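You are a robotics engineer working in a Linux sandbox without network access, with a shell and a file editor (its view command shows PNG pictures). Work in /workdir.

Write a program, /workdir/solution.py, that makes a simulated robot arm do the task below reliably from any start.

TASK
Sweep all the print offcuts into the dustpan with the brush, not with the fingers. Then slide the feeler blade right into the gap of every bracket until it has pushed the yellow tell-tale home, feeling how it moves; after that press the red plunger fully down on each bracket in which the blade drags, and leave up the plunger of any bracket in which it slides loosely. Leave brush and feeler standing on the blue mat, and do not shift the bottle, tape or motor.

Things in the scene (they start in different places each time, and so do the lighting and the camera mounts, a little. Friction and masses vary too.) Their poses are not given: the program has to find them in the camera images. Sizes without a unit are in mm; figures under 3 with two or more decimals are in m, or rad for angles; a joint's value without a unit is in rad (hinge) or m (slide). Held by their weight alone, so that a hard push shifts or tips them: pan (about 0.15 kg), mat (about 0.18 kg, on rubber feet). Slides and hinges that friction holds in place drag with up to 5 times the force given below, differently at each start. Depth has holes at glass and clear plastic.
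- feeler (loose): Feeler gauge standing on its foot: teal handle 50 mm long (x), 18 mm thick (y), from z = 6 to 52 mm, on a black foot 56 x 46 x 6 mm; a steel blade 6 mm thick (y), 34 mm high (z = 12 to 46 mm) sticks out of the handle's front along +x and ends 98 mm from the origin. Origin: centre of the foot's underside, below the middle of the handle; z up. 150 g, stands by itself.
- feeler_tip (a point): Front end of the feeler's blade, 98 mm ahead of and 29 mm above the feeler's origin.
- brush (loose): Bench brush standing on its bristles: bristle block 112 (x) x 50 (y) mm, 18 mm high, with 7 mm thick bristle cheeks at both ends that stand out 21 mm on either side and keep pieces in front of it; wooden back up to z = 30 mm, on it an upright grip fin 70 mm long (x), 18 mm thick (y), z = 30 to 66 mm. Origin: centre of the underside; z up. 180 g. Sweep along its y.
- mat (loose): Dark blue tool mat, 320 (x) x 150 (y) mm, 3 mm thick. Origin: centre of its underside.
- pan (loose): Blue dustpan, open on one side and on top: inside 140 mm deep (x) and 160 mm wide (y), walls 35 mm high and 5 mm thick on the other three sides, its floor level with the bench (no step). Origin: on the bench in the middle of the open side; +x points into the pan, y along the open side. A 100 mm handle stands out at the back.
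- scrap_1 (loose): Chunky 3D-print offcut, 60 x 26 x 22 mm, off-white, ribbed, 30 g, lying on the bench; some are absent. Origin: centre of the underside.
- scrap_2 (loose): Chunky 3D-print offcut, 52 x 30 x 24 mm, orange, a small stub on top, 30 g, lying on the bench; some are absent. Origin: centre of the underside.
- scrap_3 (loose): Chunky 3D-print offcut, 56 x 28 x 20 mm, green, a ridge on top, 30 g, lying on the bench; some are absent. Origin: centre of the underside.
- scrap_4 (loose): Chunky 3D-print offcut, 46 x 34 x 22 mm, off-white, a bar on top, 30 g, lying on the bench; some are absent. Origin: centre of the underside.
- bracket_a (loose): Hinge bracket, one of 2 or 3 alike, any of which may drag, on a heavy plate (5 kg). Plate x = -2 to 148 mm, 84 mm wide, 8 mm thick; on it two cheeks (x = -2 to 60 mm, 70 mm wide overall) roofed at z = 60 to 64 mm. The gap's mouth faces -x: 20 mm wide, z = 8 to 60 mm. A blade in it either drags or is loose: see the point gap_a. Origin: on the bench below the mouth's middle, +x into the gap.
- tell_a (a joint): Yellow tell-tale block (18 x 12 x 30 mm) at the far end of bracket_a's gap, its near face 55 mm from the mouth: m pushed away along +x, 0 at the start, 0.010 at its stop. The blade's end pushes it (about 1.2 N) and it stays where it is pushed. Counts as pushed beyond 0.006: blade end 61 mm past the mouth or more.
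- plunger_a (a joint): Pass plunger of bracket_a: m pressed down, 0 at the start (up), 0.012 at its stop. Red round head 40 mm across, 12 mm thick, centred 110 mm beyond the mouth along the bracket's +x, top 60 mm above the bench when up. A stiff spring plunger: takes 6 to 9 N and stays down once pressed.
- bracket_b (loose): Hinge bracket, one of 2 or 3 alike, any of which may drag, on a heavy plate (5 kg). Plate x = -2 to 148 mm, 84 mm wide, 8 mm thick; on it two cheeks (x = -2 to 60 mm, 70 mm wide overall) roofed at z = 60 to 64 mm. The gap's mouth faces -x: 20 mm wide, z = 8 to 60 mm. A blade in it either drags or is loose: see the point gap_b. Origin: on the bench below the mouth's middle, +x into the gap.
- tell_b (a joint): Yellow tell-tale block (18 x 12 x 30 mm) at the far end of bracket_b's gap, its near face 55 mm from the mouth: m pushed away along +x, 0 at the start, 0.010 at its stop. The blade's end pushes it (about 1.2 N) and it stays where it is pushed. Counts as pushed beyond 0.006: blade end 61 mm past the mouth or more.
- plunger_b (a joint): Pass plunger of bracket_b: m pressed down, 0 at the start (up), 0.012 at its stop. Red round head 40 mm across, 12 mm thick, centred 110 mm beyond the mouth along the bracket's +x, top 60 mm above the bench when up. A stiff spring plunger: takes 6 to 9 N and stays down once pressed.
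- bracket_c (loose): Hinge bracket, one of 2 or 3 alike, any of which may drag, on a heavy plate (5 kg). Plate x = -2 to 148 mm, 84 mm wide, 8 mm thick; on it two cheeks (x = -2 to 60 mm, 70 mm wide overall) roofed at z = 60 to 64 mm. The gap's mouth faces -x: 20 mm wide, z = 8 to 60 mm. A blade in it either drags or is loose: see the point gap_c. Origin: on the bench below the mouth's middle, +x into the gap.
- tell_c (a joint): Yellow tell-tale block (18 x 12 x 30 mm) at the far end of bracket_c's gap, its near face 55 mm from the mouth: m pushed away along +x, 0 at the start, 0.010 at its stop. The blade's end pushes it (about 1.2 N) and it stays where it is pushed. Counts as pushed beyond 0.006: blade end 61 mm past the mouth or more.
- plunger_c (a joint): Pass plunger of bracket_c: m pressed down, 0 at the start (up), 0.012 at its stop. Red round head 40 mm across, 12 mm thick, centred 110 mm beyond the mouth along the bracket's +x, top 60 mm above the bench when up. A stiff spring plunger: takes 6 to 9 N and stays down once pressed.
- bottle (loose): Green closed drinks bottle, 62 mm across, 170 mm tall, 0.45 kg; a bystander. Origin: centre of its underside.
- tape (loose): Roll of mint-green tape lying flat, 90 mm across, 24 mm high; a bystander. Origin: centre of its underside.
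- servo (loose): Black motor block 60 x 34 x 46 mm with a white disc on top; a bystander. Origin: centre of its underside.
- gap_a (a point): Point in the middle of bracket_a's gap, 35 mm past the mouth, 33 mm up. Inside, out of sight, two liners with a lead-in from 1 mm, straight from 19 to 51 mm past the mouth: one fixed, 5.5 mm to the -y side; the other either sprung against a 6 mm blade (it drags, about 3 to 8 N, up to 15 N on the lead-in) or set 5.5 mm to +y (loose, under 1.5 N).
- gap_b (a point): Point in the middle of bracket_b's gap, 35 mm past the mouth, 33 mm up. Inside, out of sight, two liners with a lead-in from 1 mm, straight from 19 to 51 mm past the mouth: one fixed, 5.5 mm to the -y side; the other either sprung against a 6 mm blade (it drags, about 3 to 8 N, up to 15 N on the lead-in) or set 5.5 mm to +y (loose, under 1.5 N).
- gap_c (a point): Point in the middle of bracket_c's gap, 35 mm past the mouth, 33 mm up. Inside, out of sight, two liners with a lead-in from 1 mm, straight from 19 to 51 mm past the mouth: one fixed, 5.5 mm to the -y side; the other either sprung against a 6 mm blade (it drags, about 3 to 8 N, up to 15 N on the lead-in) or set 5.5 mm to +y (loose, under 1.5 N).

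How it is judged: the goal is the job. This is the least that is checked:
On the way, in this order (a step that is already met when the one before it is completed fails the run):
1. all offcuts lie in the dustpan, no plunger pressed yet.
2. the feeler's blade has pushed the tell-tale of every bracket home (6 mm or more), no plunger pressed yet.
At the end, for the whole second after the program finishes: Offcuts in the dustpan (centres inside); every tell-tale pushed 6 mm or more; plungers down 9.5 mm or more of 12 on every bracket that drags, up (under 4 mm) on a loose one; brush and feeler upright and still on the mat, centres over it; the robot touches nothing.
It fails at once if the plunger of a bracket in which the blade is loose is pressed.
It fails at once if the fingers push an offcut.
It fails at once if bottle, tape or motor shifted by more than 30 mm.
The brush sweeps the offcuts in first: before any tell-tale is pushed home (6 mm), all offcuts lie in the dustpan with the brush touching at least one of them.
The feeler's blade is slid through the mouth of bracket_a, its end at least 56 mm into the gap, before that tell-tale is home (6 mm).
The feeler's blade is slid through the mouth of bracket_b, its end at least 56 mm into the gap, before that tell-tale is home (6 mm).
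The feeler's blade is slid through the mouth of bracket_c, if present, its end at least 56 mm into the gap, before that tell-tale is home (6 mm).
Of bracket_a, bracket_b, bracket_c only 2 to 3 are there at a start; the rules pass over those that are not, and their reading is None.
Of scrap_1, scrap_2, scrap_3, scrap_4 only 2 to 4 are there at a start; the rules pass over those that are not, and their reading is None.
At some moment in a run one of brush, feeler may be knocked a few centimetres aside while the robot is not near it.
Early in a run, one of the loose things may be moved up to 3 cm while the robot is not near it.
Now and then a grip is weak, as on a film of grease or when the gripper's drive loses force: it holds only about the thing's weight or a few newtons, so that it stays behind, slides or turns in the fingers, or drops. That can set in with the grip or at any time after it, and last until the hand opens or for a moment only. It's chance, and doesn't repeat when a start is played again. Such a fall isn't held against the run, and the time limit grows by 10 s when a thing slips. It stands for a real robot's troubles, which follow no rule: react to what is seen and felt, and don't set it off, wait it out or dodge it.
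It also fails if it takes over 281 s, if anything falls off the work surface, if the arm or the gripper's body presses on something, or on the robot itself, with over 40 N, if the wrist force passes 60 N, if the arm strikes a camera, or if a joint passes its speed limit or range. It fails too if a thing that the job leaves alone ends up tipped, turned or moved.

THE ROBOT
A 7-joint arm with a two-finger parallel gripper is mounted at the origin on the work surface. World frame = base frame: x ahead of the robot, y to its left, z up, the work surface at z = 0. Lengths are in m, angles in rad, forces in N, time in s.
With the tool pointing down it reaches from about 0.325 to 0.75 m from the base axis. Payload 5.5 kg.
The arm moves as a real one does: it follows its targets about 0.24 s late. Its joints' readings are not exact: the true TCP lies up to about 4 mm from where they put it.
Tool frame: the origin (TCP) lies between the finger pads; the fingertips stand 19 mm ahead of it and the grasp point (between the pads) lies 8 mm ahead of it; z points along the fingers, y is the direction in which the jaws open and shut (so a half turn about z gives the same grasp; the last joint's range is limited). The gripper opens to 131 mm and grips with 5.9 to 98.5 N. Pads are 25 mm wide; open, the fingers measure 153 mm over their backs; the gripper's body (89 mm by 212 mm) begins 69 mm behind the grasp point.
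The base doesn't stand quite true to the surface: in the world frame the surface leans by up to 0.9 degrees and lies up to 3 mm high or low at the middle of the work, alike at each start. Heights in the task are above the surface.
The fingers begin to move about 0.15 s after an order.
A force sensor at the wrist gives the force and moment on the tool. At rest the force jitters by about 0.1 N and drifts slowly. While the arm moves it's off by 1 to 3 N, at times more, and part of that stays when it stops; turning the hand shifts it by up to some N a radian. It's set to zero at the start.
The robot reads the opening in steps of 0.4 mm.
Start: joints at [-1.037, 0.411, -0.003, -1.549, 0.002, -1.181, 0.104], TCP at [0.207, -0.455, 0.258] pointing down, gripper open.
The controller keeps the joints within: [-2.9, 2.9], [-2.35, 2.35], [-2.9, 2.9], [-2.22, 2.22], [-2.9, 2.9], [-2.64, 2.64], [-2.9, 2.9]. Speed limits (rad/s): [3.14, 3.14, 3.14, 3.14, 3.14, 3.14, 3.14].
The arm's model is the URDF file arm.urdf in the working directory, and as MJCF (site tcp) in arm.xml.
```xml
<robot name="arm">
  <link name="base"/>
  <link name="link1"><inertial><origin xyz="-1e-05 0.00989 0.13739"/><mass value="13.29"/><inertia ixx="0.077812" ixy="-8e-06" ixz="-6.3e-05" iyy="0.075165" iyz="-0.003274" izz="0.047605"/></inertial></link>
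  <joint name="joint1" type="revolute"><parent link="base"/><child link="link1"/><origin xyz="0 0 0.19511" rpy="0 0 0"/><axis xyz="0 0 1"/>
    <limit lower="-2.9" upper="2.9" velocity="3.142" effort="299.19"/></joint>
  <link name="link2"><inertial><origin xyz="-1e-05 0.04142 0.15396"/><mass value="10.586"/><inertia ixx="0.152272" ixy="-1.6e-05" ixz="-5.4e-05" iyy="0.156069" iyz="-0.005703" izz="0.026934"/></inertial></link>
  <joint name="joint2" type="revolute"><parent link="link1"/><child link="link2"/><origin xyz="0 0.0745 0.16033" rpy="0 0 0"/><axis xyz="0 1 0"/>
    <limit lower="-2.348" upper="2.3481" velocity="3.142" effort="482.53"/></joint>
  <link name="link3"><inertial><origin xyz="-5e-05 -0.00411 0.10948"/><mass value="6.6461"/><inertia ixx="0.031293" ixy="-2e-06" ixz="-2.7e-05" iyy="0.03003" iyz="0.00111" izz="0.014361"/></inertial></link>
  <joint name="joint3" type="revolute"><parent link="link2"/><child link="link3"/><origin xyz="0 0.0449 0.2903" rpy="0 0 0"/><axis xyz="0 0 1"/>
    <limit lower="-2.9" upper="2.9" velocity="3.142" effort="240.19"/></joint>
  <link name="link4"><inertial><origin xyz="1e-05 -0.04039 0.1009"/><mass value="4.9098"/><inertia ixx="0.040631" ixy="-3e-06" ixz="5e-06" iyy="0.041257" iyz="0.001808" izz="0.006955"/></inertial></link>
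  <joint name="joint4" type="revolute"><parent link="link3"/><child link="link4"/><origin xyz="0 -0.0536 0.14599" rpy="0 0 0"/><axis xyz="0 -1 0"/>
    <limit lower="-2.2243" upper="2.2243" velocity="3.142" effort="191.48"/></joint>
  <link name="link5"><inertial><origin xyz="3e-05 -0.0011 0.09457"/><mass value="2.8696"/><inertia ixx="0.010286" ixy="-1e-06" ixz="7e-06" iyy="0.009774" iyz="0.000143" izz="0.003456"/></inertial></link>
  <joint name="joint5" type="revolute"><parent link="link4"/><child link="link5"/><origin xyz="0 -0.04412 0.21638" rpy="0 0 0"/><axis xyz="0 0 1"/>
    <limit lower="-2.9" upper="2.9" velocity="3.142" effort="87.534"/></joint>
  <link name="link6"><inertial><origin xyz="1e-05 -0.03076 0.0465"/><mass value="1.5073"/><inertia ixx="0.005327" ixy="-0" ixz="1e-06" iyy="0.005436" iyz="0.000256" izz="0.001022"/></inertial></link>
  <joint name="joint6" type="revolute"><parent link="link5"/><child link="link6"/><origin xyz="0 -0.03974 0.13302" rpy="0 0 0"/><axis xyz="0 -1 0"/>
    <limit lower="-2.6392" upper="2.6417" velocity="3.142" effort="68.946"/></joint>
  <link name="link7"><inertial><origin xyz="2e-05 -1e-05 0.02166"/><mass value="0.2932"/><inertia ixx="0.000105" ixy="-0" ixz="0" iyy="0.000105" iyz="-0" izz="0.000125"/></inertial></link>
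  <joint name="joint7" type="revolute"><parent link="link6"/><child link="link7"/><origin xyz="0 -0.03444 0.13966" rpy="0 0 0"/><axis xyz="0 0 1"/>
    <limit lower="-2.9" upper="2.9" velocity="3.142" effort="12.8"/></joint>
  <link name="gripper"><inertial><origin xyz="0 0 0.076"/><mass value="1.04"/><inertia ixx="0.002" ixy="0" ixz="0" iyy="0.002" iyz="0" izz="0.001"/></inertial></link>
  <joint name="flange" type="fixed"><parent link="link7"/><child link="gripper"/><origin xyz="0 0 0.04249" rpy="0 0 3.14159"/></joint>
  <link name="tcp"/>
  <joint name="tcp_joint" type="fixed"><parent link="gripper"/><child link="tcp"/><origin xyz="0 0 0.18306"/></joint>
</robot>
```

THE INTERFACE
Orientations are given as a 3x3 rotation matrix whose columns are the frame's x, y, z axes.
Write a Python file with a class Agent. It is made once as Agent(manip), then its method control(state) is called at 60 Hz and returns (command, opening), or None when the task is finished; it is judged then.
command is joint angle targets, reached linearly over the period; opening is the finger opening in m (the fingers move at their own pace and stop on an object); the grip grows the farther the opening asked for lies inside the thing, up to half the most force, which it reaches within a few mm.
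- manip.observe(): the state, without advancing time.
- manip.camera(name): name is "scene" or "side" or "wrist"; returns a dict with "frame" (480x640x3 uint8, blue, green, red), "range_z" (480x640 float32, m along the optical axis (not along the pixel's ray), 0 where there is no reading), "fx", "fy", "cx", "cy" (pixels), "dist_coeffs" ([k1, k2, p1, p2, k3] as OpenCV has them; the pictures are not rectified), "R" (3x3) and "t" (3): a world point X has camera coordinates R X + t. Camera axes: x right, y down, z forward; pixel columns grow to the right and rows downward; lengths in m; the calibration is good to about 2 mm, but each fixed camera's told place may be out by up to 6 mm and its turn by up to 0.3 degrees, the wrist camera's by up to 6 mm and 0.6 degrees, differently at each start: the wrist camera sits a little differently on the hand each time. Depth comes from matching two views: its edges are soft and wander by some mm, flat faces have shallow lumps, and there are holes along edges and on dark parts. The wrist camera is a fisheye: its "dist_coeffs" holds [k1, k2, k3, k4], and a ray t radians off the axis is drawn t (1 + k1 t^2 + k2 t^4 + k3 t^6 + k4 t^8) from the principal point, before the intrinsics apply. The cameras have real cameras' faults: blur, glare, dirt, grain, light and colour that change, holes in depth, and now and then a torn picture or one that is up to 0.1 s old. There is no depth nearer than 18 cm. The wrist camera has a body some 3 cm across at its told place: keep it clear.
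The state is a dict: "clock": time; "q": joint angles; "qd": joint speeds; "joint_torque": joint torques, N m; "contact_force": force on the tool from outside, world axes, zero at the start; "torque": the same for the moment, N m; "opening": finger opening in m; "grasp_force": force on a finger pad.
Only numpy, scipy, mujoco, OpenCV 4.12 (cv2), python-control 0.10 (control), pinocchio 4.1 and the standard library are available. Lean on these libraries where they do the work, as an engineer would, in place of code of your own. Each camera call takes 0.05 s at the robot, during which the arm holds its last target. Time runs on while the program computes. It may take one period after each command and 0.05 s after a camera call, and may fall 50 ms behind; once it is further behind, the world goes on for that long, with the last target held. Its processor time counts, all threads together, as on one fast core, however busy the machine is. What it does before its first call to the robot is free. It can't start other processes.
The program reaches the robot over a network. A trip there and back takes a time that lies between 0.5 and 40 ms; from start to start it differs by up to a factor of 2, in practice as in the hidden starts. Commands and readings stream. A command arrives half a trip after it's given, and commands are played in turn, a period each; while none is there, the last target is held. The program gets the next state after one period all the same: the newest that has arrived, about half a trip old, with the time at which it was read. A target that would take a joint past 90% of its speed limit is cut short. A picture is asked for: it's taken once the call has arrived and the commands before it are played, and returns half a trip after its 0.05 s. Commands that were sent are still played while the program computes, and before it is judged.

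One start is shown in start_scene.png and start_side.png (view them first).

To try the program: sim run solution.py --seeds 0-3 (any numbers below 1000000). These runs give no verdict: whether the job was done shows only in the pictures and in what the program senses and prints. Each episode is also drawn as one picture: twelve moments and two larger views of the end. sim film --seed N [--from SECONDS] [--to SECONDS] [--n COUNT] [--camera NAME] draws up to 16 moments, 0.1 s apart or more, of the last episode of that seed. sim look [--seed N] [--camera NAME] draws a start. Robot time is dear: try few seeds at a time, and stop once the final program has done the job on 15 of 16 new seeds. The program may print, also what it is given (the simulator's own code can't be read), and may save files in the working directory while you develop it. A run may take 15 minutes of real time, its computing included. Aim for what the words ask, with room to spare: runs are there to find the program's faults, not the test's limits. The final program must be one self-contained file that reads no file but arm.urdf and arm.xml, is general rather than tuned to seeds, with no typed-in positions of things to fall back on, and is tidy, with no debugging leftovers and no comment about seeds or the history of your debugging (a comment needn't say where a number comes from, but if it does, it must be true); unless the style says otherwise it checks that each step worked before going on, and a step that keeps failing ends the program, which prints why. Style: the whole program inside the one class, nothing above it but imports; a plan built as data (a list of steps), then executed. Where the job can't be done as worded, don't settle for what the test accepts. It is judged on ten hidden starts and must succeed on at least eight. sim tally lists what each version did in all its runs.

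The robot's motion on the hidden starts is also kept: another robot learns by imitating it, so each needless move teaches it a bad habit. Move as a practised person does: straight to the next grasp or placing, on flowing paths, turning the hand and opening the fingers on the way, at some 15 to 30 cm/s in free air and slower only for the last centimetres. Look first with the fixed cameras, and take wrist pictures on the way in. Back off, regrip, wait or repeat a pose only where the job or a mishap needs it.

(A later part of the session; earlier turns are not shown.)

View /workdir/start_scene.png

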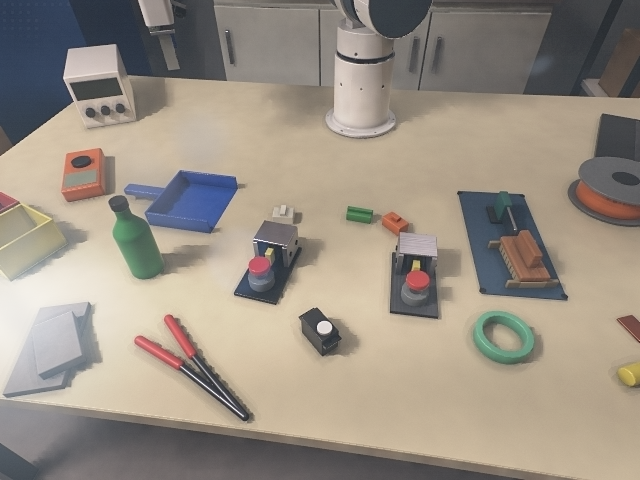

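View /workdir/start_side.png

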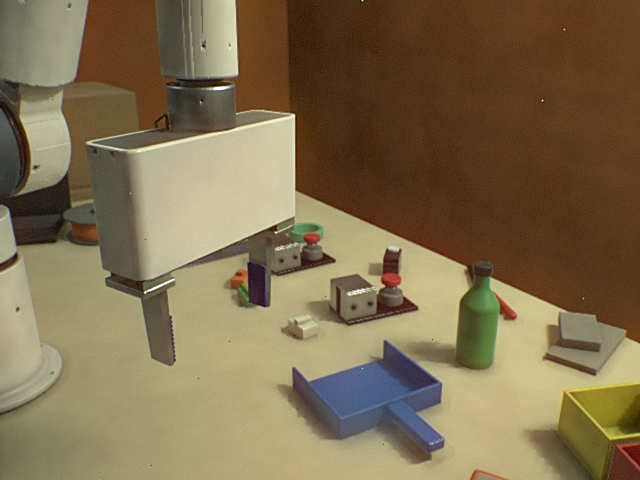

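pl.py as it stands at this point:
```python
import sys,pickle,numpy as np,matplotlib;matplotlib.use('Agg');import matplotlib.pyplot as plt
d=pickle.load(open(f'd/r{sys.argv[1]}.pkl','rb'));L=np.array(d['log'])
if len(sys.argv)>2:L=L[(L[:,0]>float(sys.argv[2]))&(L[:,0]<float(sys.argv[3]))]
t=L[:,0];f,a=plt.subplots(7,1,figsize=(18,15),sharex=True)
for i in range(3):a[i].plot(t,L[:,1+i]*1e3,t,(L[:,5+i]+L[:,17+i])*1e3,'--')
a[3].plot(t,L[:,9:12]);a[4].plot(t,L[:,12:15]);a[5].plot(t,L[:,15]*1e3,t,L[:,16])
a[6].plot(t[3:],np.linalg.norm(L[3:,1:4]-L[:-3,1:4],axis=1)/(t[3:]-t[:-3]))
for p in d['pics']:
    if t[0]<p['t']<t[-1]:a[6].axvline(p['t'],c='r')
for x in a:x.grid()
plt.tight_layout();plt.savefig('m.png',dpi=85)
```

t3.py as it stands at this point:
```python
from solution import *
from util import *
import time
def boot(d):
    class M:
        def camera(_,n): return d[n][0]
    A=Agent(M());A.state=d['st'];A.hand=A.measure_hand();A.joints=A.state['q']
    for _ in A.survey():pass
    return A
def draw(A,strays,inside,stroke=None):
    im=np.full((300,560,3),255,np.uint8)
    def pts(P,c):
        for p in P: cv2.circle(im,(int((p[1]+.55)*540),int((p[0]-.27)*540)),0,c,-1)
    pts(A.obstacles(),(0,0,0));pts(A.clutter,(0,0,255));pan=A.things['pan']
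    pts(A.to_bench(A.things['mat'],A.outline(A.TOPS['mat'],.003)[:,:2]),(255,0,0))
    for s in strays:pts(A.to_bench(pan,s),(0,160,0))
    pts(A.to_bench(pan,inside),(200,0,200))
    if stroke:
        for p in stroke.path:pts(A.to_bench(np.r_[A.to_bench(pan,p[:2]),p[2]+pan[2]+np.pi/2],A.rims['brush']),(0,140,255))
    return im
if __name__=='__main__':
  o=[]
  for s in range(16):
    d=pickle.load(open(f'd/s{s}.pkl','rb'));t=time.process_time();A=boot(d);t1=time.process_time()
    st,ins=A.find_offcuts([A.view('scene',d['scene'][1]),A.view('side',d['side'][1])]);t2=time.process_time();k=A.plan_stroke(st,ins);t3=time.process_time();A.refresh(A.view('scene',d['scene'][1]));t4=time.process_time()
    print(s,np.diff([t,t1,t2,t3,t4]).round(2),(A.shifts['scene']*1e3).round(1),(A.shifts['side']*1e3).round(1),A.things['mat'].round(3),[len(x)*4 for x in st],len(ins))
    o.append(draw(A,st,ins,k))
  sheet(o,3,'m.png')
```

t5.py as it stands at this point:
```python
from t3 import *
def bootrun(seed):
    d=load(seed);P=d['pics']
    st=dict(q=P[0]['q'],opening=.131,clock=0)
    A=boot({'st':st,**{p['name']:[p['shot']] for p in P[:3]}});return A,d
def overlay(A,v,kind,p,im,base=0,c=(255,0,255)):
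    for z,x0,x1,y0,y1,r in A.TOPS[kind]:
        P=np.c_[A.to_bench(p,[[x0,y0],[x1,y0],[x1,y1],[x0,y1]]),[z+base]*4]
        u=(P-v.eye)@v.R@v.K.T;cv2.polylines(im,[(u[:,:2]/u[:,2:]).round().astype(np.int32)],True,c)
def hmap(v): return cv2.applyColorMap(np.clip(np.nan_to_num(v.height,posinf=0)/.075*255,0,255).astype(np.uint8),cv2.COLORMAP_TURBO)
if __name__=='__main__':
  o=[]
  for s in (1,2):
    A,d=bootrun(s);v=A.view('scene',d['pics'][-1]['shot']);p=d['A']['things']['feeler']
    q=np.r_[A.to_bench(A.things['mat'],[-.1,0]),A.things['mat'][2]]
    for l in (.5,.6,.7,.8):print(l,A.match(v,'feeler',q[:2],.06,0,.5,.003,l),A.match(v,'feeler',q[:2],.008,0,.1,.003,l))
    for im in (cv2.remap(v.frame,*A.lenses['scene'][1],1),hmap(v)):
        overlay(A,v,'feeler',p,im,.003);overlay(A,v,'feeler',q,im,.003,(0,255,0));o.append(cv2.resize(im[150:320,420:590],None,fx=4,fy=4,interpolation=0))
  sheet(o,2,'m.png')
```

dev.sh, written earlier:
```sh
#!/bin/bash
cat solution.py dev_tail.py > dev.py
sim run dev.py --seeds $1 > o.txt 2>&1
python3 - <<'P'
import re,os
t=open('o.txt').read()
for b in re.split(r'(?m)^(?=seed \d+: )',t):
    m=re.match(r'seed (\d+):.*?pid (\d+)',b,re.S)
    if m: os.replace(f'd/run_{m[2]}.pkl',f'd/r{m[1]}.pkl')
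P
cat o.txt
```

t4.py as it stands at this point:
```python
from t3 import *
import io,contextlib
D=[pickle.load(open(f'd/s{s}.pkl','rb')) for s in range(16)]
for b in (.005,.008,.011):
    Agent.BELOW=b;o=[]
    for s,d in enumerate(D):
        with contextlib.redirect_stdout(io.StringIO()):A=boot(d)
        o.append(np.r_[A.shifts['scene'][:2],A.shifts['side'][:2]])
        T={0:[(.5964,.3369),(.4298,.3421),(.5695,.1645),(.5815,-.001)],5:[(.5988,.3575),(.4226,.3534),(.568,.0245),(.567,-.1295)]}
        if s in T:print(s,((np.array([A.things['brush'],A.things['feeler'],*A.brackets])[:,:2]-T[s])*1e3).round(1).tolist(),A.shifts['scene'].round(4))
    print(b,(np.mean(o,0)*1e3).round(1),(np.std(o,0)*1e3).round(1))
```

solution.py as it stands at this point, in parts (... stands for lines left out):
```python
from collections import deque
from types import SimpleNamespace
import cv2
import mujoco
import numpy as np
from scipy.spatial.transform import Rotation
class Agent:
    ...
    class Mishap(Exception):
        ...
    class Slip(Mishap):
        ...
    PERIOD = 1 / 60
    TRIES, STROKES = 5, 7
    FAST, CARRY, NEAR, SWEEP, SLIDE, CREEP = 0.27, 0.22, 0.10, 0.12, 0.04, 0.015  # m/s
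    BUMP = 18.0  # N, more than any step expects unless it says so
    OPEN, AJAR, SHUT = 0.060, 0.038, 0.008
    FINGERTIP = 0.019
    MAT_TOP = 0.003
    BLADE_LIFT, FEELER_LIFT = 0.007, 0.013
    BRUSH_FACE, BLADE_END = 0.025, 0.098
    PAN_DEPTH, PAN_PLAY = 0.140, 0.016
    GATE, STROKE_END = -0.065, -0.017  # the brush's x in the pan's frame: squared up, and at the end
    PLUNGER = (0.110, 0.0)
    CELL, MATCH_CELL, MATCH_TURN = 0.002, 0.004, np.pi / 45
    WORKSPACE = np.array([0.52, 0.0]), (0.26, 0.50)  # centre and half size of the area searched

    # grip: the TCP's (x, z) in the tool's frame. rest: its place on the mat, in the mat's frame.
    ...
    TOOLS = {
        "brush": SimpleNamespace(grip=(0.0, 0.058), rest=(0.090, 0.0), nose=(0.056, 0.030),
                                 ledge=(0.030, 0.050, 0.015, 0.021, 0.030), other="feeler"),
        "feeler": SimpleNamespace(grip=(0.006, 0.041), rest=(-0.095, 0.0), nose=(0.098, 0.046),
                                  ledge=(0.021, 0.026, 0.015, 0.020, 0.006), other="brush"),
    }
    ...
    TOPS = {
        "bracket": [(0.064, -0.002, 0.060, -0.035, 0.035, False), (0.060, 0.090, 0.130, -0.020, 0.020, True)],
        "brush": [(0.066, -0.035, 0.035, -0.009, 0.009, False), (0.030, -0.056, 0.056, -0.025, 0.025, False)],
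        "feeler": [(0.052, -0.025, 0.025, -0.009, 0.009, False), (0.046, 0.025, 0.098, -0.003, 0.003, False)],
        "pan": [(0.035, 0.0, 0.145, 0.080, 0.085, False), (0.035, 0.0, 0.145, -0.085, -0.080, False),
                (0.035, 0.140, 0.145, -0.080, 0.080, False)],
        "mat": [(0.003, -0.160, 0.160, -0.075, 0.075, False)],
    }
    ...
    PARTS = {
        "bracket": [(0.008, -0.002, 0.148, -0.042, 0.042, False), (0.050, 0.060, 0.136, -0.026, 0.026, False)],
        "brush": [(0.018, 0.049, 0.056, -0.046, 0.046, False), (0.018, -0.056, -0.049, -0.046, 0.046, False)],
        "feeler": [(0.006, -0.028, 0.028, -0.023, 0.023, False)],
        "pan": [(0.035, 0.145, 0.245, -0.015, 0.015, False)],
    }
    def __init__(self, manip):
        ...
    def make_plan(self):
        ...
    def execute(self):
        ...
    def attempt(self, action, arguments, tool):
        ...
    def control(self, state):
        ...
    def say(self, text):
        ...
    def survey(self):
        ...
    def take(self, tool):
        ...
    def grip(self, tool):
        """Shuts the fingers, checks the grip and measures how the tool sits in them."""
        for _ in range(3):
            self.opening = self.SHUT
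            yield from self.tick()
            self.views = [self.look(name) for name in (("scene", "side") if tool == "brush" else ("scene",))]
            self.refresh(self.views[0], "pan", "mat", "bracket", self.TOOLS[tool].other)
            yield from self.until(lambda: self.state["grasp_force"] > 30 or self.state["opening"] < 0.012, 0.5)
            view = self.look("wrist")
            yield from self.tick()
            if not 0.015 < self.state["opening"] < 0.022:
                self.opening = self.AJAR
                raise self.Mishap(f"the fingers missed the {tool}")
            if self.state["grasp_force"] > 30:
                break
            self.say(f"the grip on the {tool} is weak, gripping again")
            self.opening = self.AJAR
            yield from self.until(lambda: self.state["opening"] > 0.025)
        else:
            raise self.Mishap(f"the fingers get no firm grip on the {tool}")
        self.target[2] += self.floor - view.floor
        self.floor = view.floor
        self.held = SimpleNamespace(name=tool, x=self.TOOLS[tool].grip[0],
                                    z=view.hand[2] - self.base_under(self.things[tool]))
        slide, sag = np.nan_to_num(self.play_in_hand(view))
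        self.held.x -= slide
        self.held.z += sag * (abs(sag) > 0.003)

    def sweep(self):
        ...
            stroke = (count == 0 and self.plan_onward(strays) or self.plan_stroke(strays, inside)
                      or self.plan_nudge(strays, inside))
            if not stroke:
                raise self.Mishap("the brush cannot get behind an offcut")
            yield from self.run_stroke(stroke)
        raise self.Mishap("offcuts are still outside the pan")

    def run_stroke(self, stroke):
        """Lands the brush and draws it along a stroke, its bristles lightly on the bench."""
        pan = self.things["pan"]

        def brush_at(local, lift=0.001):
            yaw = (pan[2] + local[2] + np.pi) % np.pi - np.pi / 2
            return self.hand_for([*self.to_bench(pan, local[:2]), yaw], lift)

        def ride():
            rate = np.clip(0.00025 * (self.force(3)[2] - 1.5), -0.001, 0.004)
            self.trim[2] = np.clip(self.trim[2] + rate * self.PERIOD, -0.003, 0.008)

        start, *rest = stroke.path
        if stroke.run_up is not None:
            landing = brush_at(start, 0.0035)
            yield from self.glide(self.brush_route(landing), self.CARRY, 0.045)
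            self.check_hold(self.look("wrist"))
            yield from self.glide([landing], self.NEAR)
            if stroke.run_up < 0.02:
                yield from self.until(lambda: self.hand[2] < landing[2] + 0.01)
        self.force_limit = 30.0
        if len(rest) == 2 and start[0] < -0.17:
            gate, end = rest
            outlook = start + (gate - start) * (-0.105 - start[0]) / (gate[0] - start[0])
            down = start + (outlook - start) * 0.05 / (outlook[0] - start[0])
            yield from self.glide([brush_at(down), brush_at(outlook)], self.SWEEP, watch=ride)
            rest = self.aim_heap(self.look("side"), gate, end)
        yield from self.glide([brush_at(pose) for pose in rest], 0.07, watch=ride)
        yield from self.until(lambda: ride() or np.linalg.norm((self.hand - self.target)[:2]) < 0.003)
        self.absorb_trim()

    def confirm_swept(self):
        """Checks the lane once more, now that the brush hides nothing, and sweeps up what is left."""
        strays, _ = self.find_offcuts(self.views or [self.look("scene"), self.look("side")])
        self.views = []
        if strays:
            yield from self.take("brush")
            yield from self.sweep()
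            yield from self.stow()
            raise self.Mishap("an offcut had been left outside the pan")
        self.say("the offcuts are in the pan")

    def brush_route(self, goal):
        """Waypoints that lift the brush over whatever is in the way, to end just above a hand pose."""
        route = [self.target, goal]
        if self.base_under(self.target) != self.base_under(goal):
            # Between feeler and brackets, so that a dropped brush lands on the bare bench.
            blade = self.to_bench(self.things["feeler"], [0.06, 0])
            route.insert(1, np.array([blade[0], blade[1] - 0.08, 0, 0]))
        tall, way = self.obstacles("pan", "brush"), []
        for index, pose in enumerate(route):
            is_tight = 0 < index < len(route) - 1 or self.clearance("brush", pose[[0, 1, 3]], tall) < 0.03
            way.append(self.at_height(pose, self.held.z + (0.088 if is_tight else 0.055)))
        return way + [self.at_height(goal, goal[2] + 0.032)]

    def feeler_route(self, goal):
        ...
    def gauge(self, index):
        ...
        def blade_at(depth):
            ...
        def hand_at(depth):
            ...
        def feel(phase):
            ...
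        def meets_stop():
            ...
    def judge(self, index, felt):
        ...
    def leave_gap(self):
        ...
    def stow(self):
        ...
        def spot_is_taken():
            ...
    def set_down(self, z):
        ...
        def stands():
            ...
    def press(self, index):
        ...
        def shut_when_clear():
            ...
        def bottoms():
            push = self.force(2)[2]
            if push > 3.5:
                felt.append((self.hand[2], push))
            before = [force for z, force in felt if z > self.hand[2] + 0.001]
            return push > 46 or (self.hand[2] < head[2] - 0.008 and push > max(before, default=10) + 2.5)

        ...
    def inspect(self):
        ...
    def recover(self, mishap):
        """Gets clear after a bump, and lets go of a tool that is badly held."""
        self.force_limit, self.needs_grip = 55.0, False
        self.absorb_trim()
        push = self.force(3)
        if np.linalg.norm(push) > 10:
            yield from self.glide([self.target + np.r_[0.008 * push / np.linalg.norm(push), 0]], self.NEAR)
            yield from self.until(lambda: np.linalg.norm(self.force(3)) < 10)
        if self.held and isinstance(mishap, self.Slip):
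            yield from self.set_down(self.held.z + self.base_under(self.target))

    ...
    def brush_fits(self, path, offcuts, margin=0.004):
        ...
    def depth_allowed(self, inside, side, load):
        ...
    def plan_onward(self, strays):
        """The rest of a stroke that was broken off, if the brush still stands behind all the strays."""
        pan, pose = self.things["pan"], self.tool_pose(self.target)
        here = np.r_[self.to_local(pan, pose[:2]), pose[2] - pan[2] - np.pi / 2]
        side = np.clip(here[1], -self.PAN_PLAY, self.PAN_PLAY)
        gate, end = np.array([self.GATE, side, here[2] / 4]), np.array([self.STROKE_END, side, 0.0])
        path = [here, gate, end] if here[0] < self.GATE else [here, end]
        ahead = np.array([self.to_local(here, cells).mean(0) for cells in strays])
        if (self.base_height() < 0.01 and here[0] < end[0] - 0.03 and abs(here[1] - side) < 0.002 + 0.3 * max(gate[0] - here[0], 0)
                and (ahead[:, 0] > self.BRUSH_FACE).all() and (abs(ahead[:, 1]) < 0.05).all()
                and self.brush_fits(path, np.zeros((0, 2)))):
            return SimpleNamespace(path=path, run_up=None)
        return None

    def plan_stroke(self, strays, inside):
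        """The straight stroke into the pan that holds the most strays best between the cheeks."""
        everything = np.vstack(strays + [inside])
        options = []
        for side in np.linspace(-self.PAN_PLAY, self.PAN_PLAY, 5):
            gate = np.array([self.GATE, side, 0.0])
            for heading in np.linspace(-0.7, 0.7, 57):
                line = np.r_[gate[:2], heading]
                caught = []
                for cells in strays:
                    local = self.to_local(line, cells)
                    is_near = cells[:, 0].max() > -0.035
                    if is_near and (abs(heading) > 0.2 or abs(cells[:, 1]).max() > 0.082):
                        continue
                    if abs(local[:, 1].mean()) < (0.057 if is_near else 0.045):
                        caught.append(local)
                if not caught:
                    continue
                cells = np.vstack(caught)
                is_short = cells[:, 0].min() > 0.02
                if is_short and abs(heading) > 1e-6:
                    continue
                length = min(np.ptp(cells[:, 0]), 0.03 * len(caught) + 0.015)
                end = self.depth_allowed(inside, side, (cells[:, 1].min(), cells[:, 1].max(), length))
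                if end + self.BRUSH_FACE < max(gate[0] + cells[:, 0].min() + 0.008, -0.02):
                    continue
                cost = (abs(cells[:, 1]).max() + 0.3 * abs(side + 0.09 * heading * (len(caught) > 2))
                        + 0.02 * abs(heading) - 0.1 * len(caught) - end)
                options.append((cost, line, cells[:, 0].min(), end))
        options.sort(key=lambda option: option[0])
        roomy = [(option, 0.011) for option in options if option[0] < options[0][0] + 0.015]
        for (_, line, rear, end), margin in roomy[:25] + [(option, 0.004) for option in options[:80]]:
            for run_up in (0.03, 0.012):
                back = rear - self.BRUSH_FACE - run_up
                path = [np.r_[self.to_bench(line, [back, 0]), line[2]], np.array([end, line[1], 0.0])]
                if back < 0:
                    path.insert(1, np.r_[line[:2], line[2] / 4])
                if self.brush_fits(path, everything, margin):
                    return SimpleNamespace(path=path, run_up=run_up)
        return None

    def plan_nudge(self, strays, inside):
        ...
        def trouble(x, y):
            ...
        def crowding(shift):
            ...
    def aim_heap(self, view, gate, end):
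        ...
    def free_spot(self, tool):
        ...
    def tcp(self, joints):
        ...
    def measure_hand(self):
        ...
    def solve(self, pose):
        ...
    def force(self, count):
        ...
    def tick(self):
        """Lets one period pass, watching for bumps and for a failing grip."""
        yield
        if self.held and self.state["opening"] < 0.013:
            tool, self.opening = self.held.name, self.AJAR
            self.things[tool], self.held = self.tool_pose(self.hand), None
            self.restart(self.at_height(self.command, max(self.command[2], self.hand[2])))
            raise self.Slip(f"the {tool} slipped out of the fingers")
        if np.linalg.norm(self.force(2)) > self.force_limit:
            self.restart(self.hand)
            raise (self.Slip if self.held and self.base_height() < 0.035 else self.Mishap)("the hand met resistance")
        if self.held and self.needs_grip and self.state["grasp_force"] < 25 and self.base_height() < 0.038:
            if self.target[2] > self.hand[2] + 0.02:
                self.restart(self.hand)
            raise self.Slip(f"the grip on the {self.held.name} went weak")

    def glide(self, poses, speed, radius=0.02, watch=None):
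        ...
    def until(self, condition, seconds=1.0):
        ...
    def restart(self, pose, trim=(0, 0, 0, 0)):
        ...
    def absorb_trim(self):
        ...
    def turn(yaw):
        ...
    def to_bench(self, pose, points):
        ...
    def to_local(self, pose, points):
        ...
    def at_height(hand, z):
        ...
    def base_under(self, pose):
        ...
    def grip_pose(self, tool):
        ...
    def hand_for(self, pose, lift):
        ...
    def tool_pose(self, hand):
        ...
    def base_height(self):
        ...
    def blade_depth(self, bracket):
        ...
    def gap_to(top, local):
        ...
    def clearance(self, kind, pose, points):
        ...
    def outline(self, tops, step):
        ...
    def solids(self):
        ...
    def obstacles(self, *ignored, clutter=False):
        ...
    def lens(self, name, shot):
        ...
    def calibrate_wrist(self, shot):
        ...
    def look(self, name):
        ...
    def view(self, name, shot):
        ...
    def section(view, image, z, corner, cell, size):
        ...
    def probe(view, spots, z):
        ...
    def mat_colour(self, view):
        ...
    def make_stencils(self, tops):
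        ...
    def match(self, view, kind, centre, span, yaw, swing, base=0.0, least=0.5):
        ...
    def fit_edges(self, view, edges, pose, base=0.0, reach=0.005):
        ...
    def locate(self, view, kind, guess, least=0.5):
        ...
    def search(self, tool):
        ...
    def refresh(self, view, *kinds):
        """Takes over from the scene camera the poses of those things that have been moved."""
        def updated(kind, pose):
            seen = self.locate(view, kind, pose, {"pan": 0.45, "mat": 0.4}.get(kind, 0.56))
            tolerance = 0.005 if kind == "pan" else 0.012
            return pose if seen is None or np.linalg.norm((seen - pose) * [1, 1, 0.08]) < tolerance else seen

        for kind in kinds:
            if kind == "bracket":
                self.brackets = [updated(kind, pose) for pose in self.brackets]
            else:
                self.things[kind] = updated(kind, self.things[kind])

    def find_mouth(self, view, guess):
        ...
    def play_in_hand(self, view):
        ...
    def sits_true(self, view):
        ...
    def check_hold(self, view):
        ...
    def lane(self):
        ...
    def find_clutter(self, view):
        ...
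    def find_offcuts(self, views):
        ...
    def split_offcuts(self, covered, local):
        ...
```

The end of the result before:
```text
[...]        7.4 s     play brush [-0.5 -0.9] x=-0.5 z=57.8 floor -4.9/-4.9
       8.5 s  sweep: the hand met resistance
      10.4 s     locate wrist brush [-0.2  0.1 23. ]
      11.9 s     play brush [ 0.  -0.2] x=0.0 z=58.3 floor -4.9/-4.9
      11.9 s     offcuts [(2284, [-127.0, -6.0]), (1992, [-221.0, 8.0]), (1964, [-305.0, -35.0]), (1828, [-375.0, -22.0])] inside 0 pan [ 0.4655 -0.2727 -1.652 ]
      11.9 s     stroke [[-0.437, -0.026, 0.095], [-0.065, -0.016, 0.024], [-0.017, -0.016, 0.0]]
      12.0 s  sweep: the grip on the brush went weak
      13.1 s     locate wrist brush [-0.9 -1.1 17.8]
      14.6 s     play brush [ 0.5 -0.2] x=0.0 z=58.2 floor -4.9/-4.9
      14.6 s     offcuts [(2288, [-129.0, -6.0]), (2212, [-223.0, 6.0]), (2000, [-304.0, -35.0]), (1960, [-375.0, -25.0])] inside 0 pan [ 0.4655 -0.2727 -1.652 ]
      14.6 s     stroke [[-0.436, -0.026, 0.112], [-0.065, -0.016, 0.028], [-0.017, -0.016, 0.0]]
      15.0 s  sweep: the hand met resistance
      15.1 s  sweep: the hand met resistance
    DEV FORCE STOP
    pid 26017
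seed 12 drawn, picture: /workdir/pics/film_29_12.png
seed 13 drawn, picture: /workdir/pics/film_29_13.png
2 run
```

```bash
cd /workdir; python3 pl.py 0 7.3 13.5
```

View /workdir/m.png

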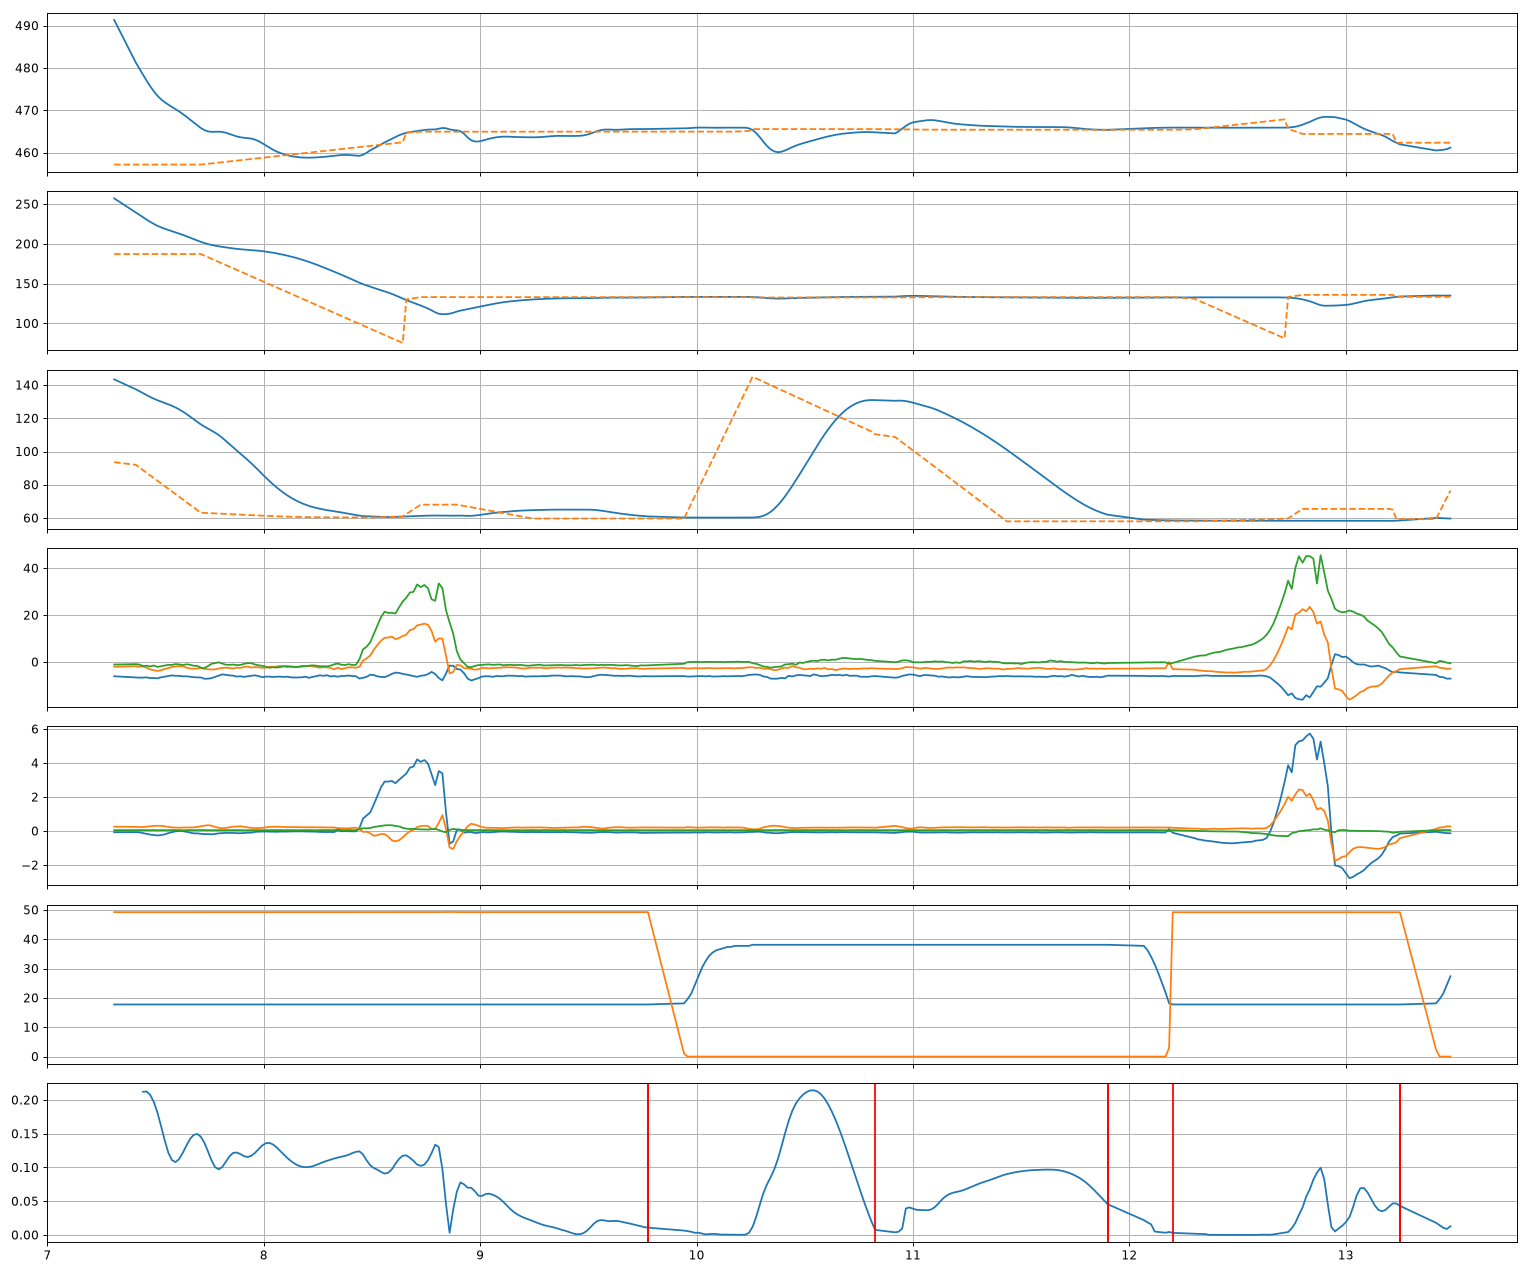

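```bash
cd /workdir; python3 - <<'E'
exec(open('ed.py').read())
rep("    BLADE_LIFT, FEELER_LIFT = 0.007, 0.013\n","    BLADE_LIFT, FEELER_LIFT = 0.007, 0.013\n    BRUSH_LIFT = 0.009  # any lower, and the wooden back can clamp an offcut to the bench\n")
block("    def run_stroke","    def confirm_swept",'''    def run_stroke(self, stroke):
        """Lands the brush and draws it along a stroke, giving way upwards if it rubs."""
        pan = self.things["pan"]

        def brush_at(local):
            yaw = (pan[2] + local[2] + np.pi) % np.pi - np.pi / 2
            return self.hand_for([*self.to_bench(pan, local[:2]), yaw], self.BRUSH_LIFT)

        def give_way():
            self.trim[2] += np.clip(0.0004 * (self.force(3)[2] - 2.5), 0, 0.006) * self.PERIOD

        start, *rest = stroke.path
        landing = brush_at(start)
        if stroke.run_up is None:
            yield from self.glide([self.at_height(self.target, landing[2])], self.SLIDE)
        else:
            yield from self.glide(self.brush_route(landing), self.CARRY, 0.045)
            self.check_hold(self.look("wrist"))
            yield from self.glide([landing], self.NEAR)
            if stroke.run_up < 0.04:
                yield from self.until(lambda: self.hand[2] < landing[2] + 0.012)
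        if len(rest) == 2 and start[0] < -0.17:
            gate, end = rest
            outlook = start + (gate - start) * (-0.105 - start[0]) / (gate[0] - start[0])
            yield from self.glide([brush_at(outlook)], self.SWEEP, watch=give_way)
            rest = self.aim_heap(self.look("side"), gate, end)
        yield from self.glide([brush_at(pose) for pose in rest], 0.07, watch=give_way)
        yield from self.until(lambda: give_way() or np.linalg.norm((self.hand - self.target)[:2]) < 0.003)
        self.absorb_trim()

''')
rep("for run_up in (0.03, 0.012):","for run_up in (0.05, 0.025, 0.012):")
rep('''        if self.base_under(self.target) != self.base_under(goal):
            # Between feeler and brackets, so that a dropped brush lands on the bare bench.
            blade = self.to_bench(self.things["feeler"], [0.06, 0])
            route.insert(1, np.array([blade[0], blade[1] - 0.08, 0, 0]))
''','''        # Passing between feeler and brackets lets a dropped brush land on the bare bench.
        passage = np.r_[self.to_bench(self.things["feeler"], [0.06, 0]) - (0, 0.075), 0, 0]
        if (self.target[1] > passage[1]) != (goal[1] > passage[1]):
            route.insert(1, passage)
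''')
rep('''            self.refresh(self.views[0], "pan", "mat", "bracket", self.TOOLS[tool].other)
''','''            self.refresh(self.views[0], "pan", "bracket")
            self.refresh(self.views[-1], self.TOOLS[tool].other)
''')
rep('"""Takes over from the scene camera the poses','"""Takes over from a fixed camera the poses')
rep('''        if np.linalg.norm(self.force(2)) > self.force_limit:
            self.restart(self.hand)
''','''        push = self.force(2)
        if np.linalg.norm(push) > self.force_limit:
            self.restart(self.hand + np.r_[0.007 * push / np.linalg.norm(push), 0])
''')
rep('''        push = self.force(3)
        if np.linalg.norm(push) > 10:
            yield from self.glide([self.target + np.r_[0.008 * push / np.linalg.norm(push), 0]], self.NEAR)
            yield from self.until(lambda: np.linalg.norm(self.force(3)) < 10)
''','''        yield from self.until(lambda: np.linalg.norm(self.force(3)) < 10)
''')
rep('"""Gets clear after a bump, and lets go','"""Lets the force of a bump die down, and lets go')
rep("self.base_height() < 0.01 and here","self.base_height() < 0.015 and here")
save()
E
cat > t6.py <<'E'
from t3 import *
import io,contextlib
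for s in range(16):
    d=pickle.load(open(f'd/s{s}.pkl','rb'))
    with contextlib.redirect_stdout(io.StringIO()):A=boot(d)
    r=A.locate(A.view('side',d['side'][1]),'feeler',A.things['feeler'],.56)
    print(s,None if r is None else ((r-A.things['feeler'])*1e3).round(),end='; ')
from t5 import *
for s in (0,1,2,12,13):
    with contextlib.redirect_stdout(io.StringIO()):A,d=bootrun(s)
    p=[p for p in d['pics'] if p['name']=='side'][1];r=A.locate(A.view('side',p['shot']),'feeler',A.things['feeler'],.56)
    print('\n',s,None if r is None else ((r-A.things['feeler'])*1e3).round(),A.floor)
E
python3 t6.py; ./dev.sh 12-13
```

```text
0 None; 1 None; 2 None; 3 None; 4 None; 5 None; 6 None; 7 None; 8 None; 9 None; 10 None; 11 None; 12 None; 13 None; 14 None; 15 None; 
 0 None -0.0006853809358865403

 1 [-3. -8. 17.] -0.005545414065863554

 2 [  7. -11.  56.] -0.004839775893166063

 12 [  6.  -4. -28.] -0.004279646345400478

 13 [ 2. -7. 74.] -0.005052499809976331
seed 12: ran (48.52 s, 0.63 s of it while the program computed)
  peaks (forces smoothed over 0.04 s; joint_speed as a share of its limit): {'wrist_N': 25.75, 'joint_speed': 0.29}
  printed:
       0.0 s  found 2 brackets
       4.3 s     locate wrist brush [-1.8  3.9 32.1]
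       5.9 s     play brush [-1.  -0.4] x=0.0 z=58.0 floor -4.3/-4.3
       5.9 s     offcuts [(2188, [-160.0, 1.0]), (2060, [-236.0, -11.0]), (1820, [-316.0, -8.0]), (1876, [-413.0, -19.0])] inside 0 pan [ 0.4708 -0.2944 -1.628 ]
       5.9 s     stroke [[-0.517, -0.011, 0.025], [-0.065, 0.0, 0.006], [-0.02, 0.0, 0.0]]
       7.0 s     play brush [ 0.  -0.7] x=1.0 z=58.0 floor -4.0/-4.3
      10.9 s     offcuts [(7376, [-76.0, 7.0])] inside 0 pan [ 0.4708 -0.2944 -1.628 ]
      10.9 s     aim [-0.065  0.     0.006] [-0.02  0.    0.  ] -> [-0.02  -0.005  0.   ]
      12.7 s     offcuts [] inside 6724 pan [ 0.4708 -0.2944 -1.628 ]
      16.4 s     play brush [ 0.  -0.4] x=1.0 z=58.0 floor -4.0/-4.3
      17.8 s     offcuts [] inside 7776 pan [ 0.4708 -0.2944 -1.628 ]
      17.8 s  the offcuts are in the pan
      19.3 s     locate wrist feeler [ 2.8  5.6 -7.8]
      20.5 s     locate scene brush [ 51.1   4.8 -19.7]
      21.0 s     play feeler [-1.  -0.3] x=6.0 z=41.0 floor -4.2/-4.2
      22.6 s     play feeler [-0.5 -0.5] x=7.0 z=41.0 floor -4.5/-4.2
      22.6 s     mouth [0.581  0.1615 0.0106] moved [ 0.4  3.3 19.3]
      27.2 s     deepest 65.9 force -16.2 side max -4.4 0.5 trim -1.1
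      27.2 s  bracket 1 resists with 10.7 N going in and 10.3 N coming out: it drags
      28.8 s     play feeler [ 0.  -0.6] x=7.0 z=41.0 floor -4.7/-4.5
      28.8 s     mouth [ 0.5548  0.0045 -0.0241] moved [ 1.4  5.8 -8.5]
      33.0 s     deepest 65.5 force -7.3 side max -0.4 0.6 trim 0.1
      33.0 s  bracket 2 resists with 0.1 N going in and 0.1 N coming out: it is loose
      34.7 s     play feeler [ 0.  -0.6] x=7.0 z=41.0 floor -4.2/-4.7
      39.6 s  plunger 1 pressed by 11.9 mm
      40.3 s     locate scene mat None
      40.3 s     locate scene feeler None
      41.6 s     locate wrist brush [ -4.1   3.6 -23.2]
      42.6 s     locate scene bracket None
      42.6 s     locate side feeler [ 1.9 -9.  18.2]
      43.1 s     play brush [ 1.  -0.4] x=0.0 z=57.7 floor -4.3/-4.3
      43.1 s     locate scene feeler None
      43.7 s     play brush [-0.5 -0.3] x=-1.0 z=57.7 floor -4.2/-4.3
      45.2 s  inspect: the brush had to be put back on the mat
      46.0 s     locate scene feeler None
      46.0 s     locate scene feeler None
      46.0 s  inspect: the feeler is not to be seen standing upright
      46.0 s     locate scene feeler None
      46.0 s     locate scene feeler None
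      46.0 s  inspect: the feeler is not to be seen standing upright
      46.0 s     locate scene feeler None
      46.0 s     locate scene feeler None
      46.0 s  inspect: the feeler is not to be seen standing upright
      46.0 s     locate scene feeler None
      46.0 s     locate scene feeler [10.8 -8.9 59.1]
      46.0 s  job done
    pid 28993
seed 13: ran (44.27 s, 0.28 s of it while the program computed)
  peaks (forces smoothed over 0.04 s; joint_speed as a share of its limit): {'wrist_N': 26.01, 'joint_speed': 0.29}
  printed:
       0.0 s  found 2 brackets
       4.4 s     locate wrist brush [ -5.8   7.6 -20.8]
       5.9 s     play brush [ 0.5 -0.6] x=0.0 z=57.8 floor -4.9/-4.9
       5.9 s     offcuts [(2036, [-126.0, -7.0]), (1836, [-219.0, 7.0]), (1948, [-304.0, -35.0]), (2060, [-390.0, -25.0])] inside 0 pan [ 0.4655 -0.2727 -1.652 ]
       5.9 s     stroke [[-0.484, -0.031, 0.075], [-0.065, 0.0, 0.019], [-0.02, 0.0, 0.0]]
       7.3 s     play brush [-0.5 -0.9] x=-0.5 z=57.8 floor -4.9/-4.9
      10.9 s     offcuts [(7444, [-71.0, -1.0])] inside 0 pan [ 0.4655 -0.2727 -1.652 ]
      10.9 s     aim [-0.065  0.     0.019] [-0.02  0.    0.  ] -> [-0.02  -0.006  0.   ]
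      12.6 s     offcuts [] inside 6628 pan [ 0.4655 -0.2727 -1.652 ]
      16.2 s     play brush [-0.5 -0.6] x=-0.5 z=57.8 floor -5.0/-4.9
      17.7 s     offcuts [] inside 8596 pan [ 0.4655 -0.2727 -1.652 ]
      17.7 s  the offcuts are in the pan
      19.2 s     locate wrist feeler [  2.9   5.1 -42.9]
      20.4 s     locate scene brush [ 4.8 -7.6  4.8]
      20.9 s     play feeler [ 0.  -0.6] x=6.0 z=41.2 floor -5.0/-5.0
      23.5 s     play feeler [ 0.  -0.5] x=6.0 z=41.2 floor -4.9/-5.0
      23.5 s     mouth [0.5539 0.0097 0.0946] moved [0.9 5.1 3.7]
      27.7 s     deepest 65.2 force -5.0 side max -0.3 0.7 trim 0.1
      27.7 s  bracket 1 resists with -0.0 N going in and 0.2 N coming out: it is loose
      29.4 s     play feeler [ 0.  -0.5] x=6.0 z=41.2 floor -4.7/-4.9
      29.4 s     mouth [ 0.57   -0.1396 -0.0325] moved [ 0.6  5.  -0.7]
      34.1 s     deepest 65.4 force -20.6 side max -6.2 0.3 trim -5.1
      34.1 s  bracket 2 resists with 11.8 N going in and 13.1 N coming out: it drags
      36.5 s     play feeler [ 0.  -0.7] x=6.0 z=41.2 floor -5.0/-4.7
      42.1 s  plunger 2 pressed by 11.8 mm
      42.7 s  job done
    pid 28992
seed 12 drawn, picture: /workdir/pics/film_31_12.png
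seed 13 drawn, picture: /workdir/pics/film_31_13.png
2 run
```

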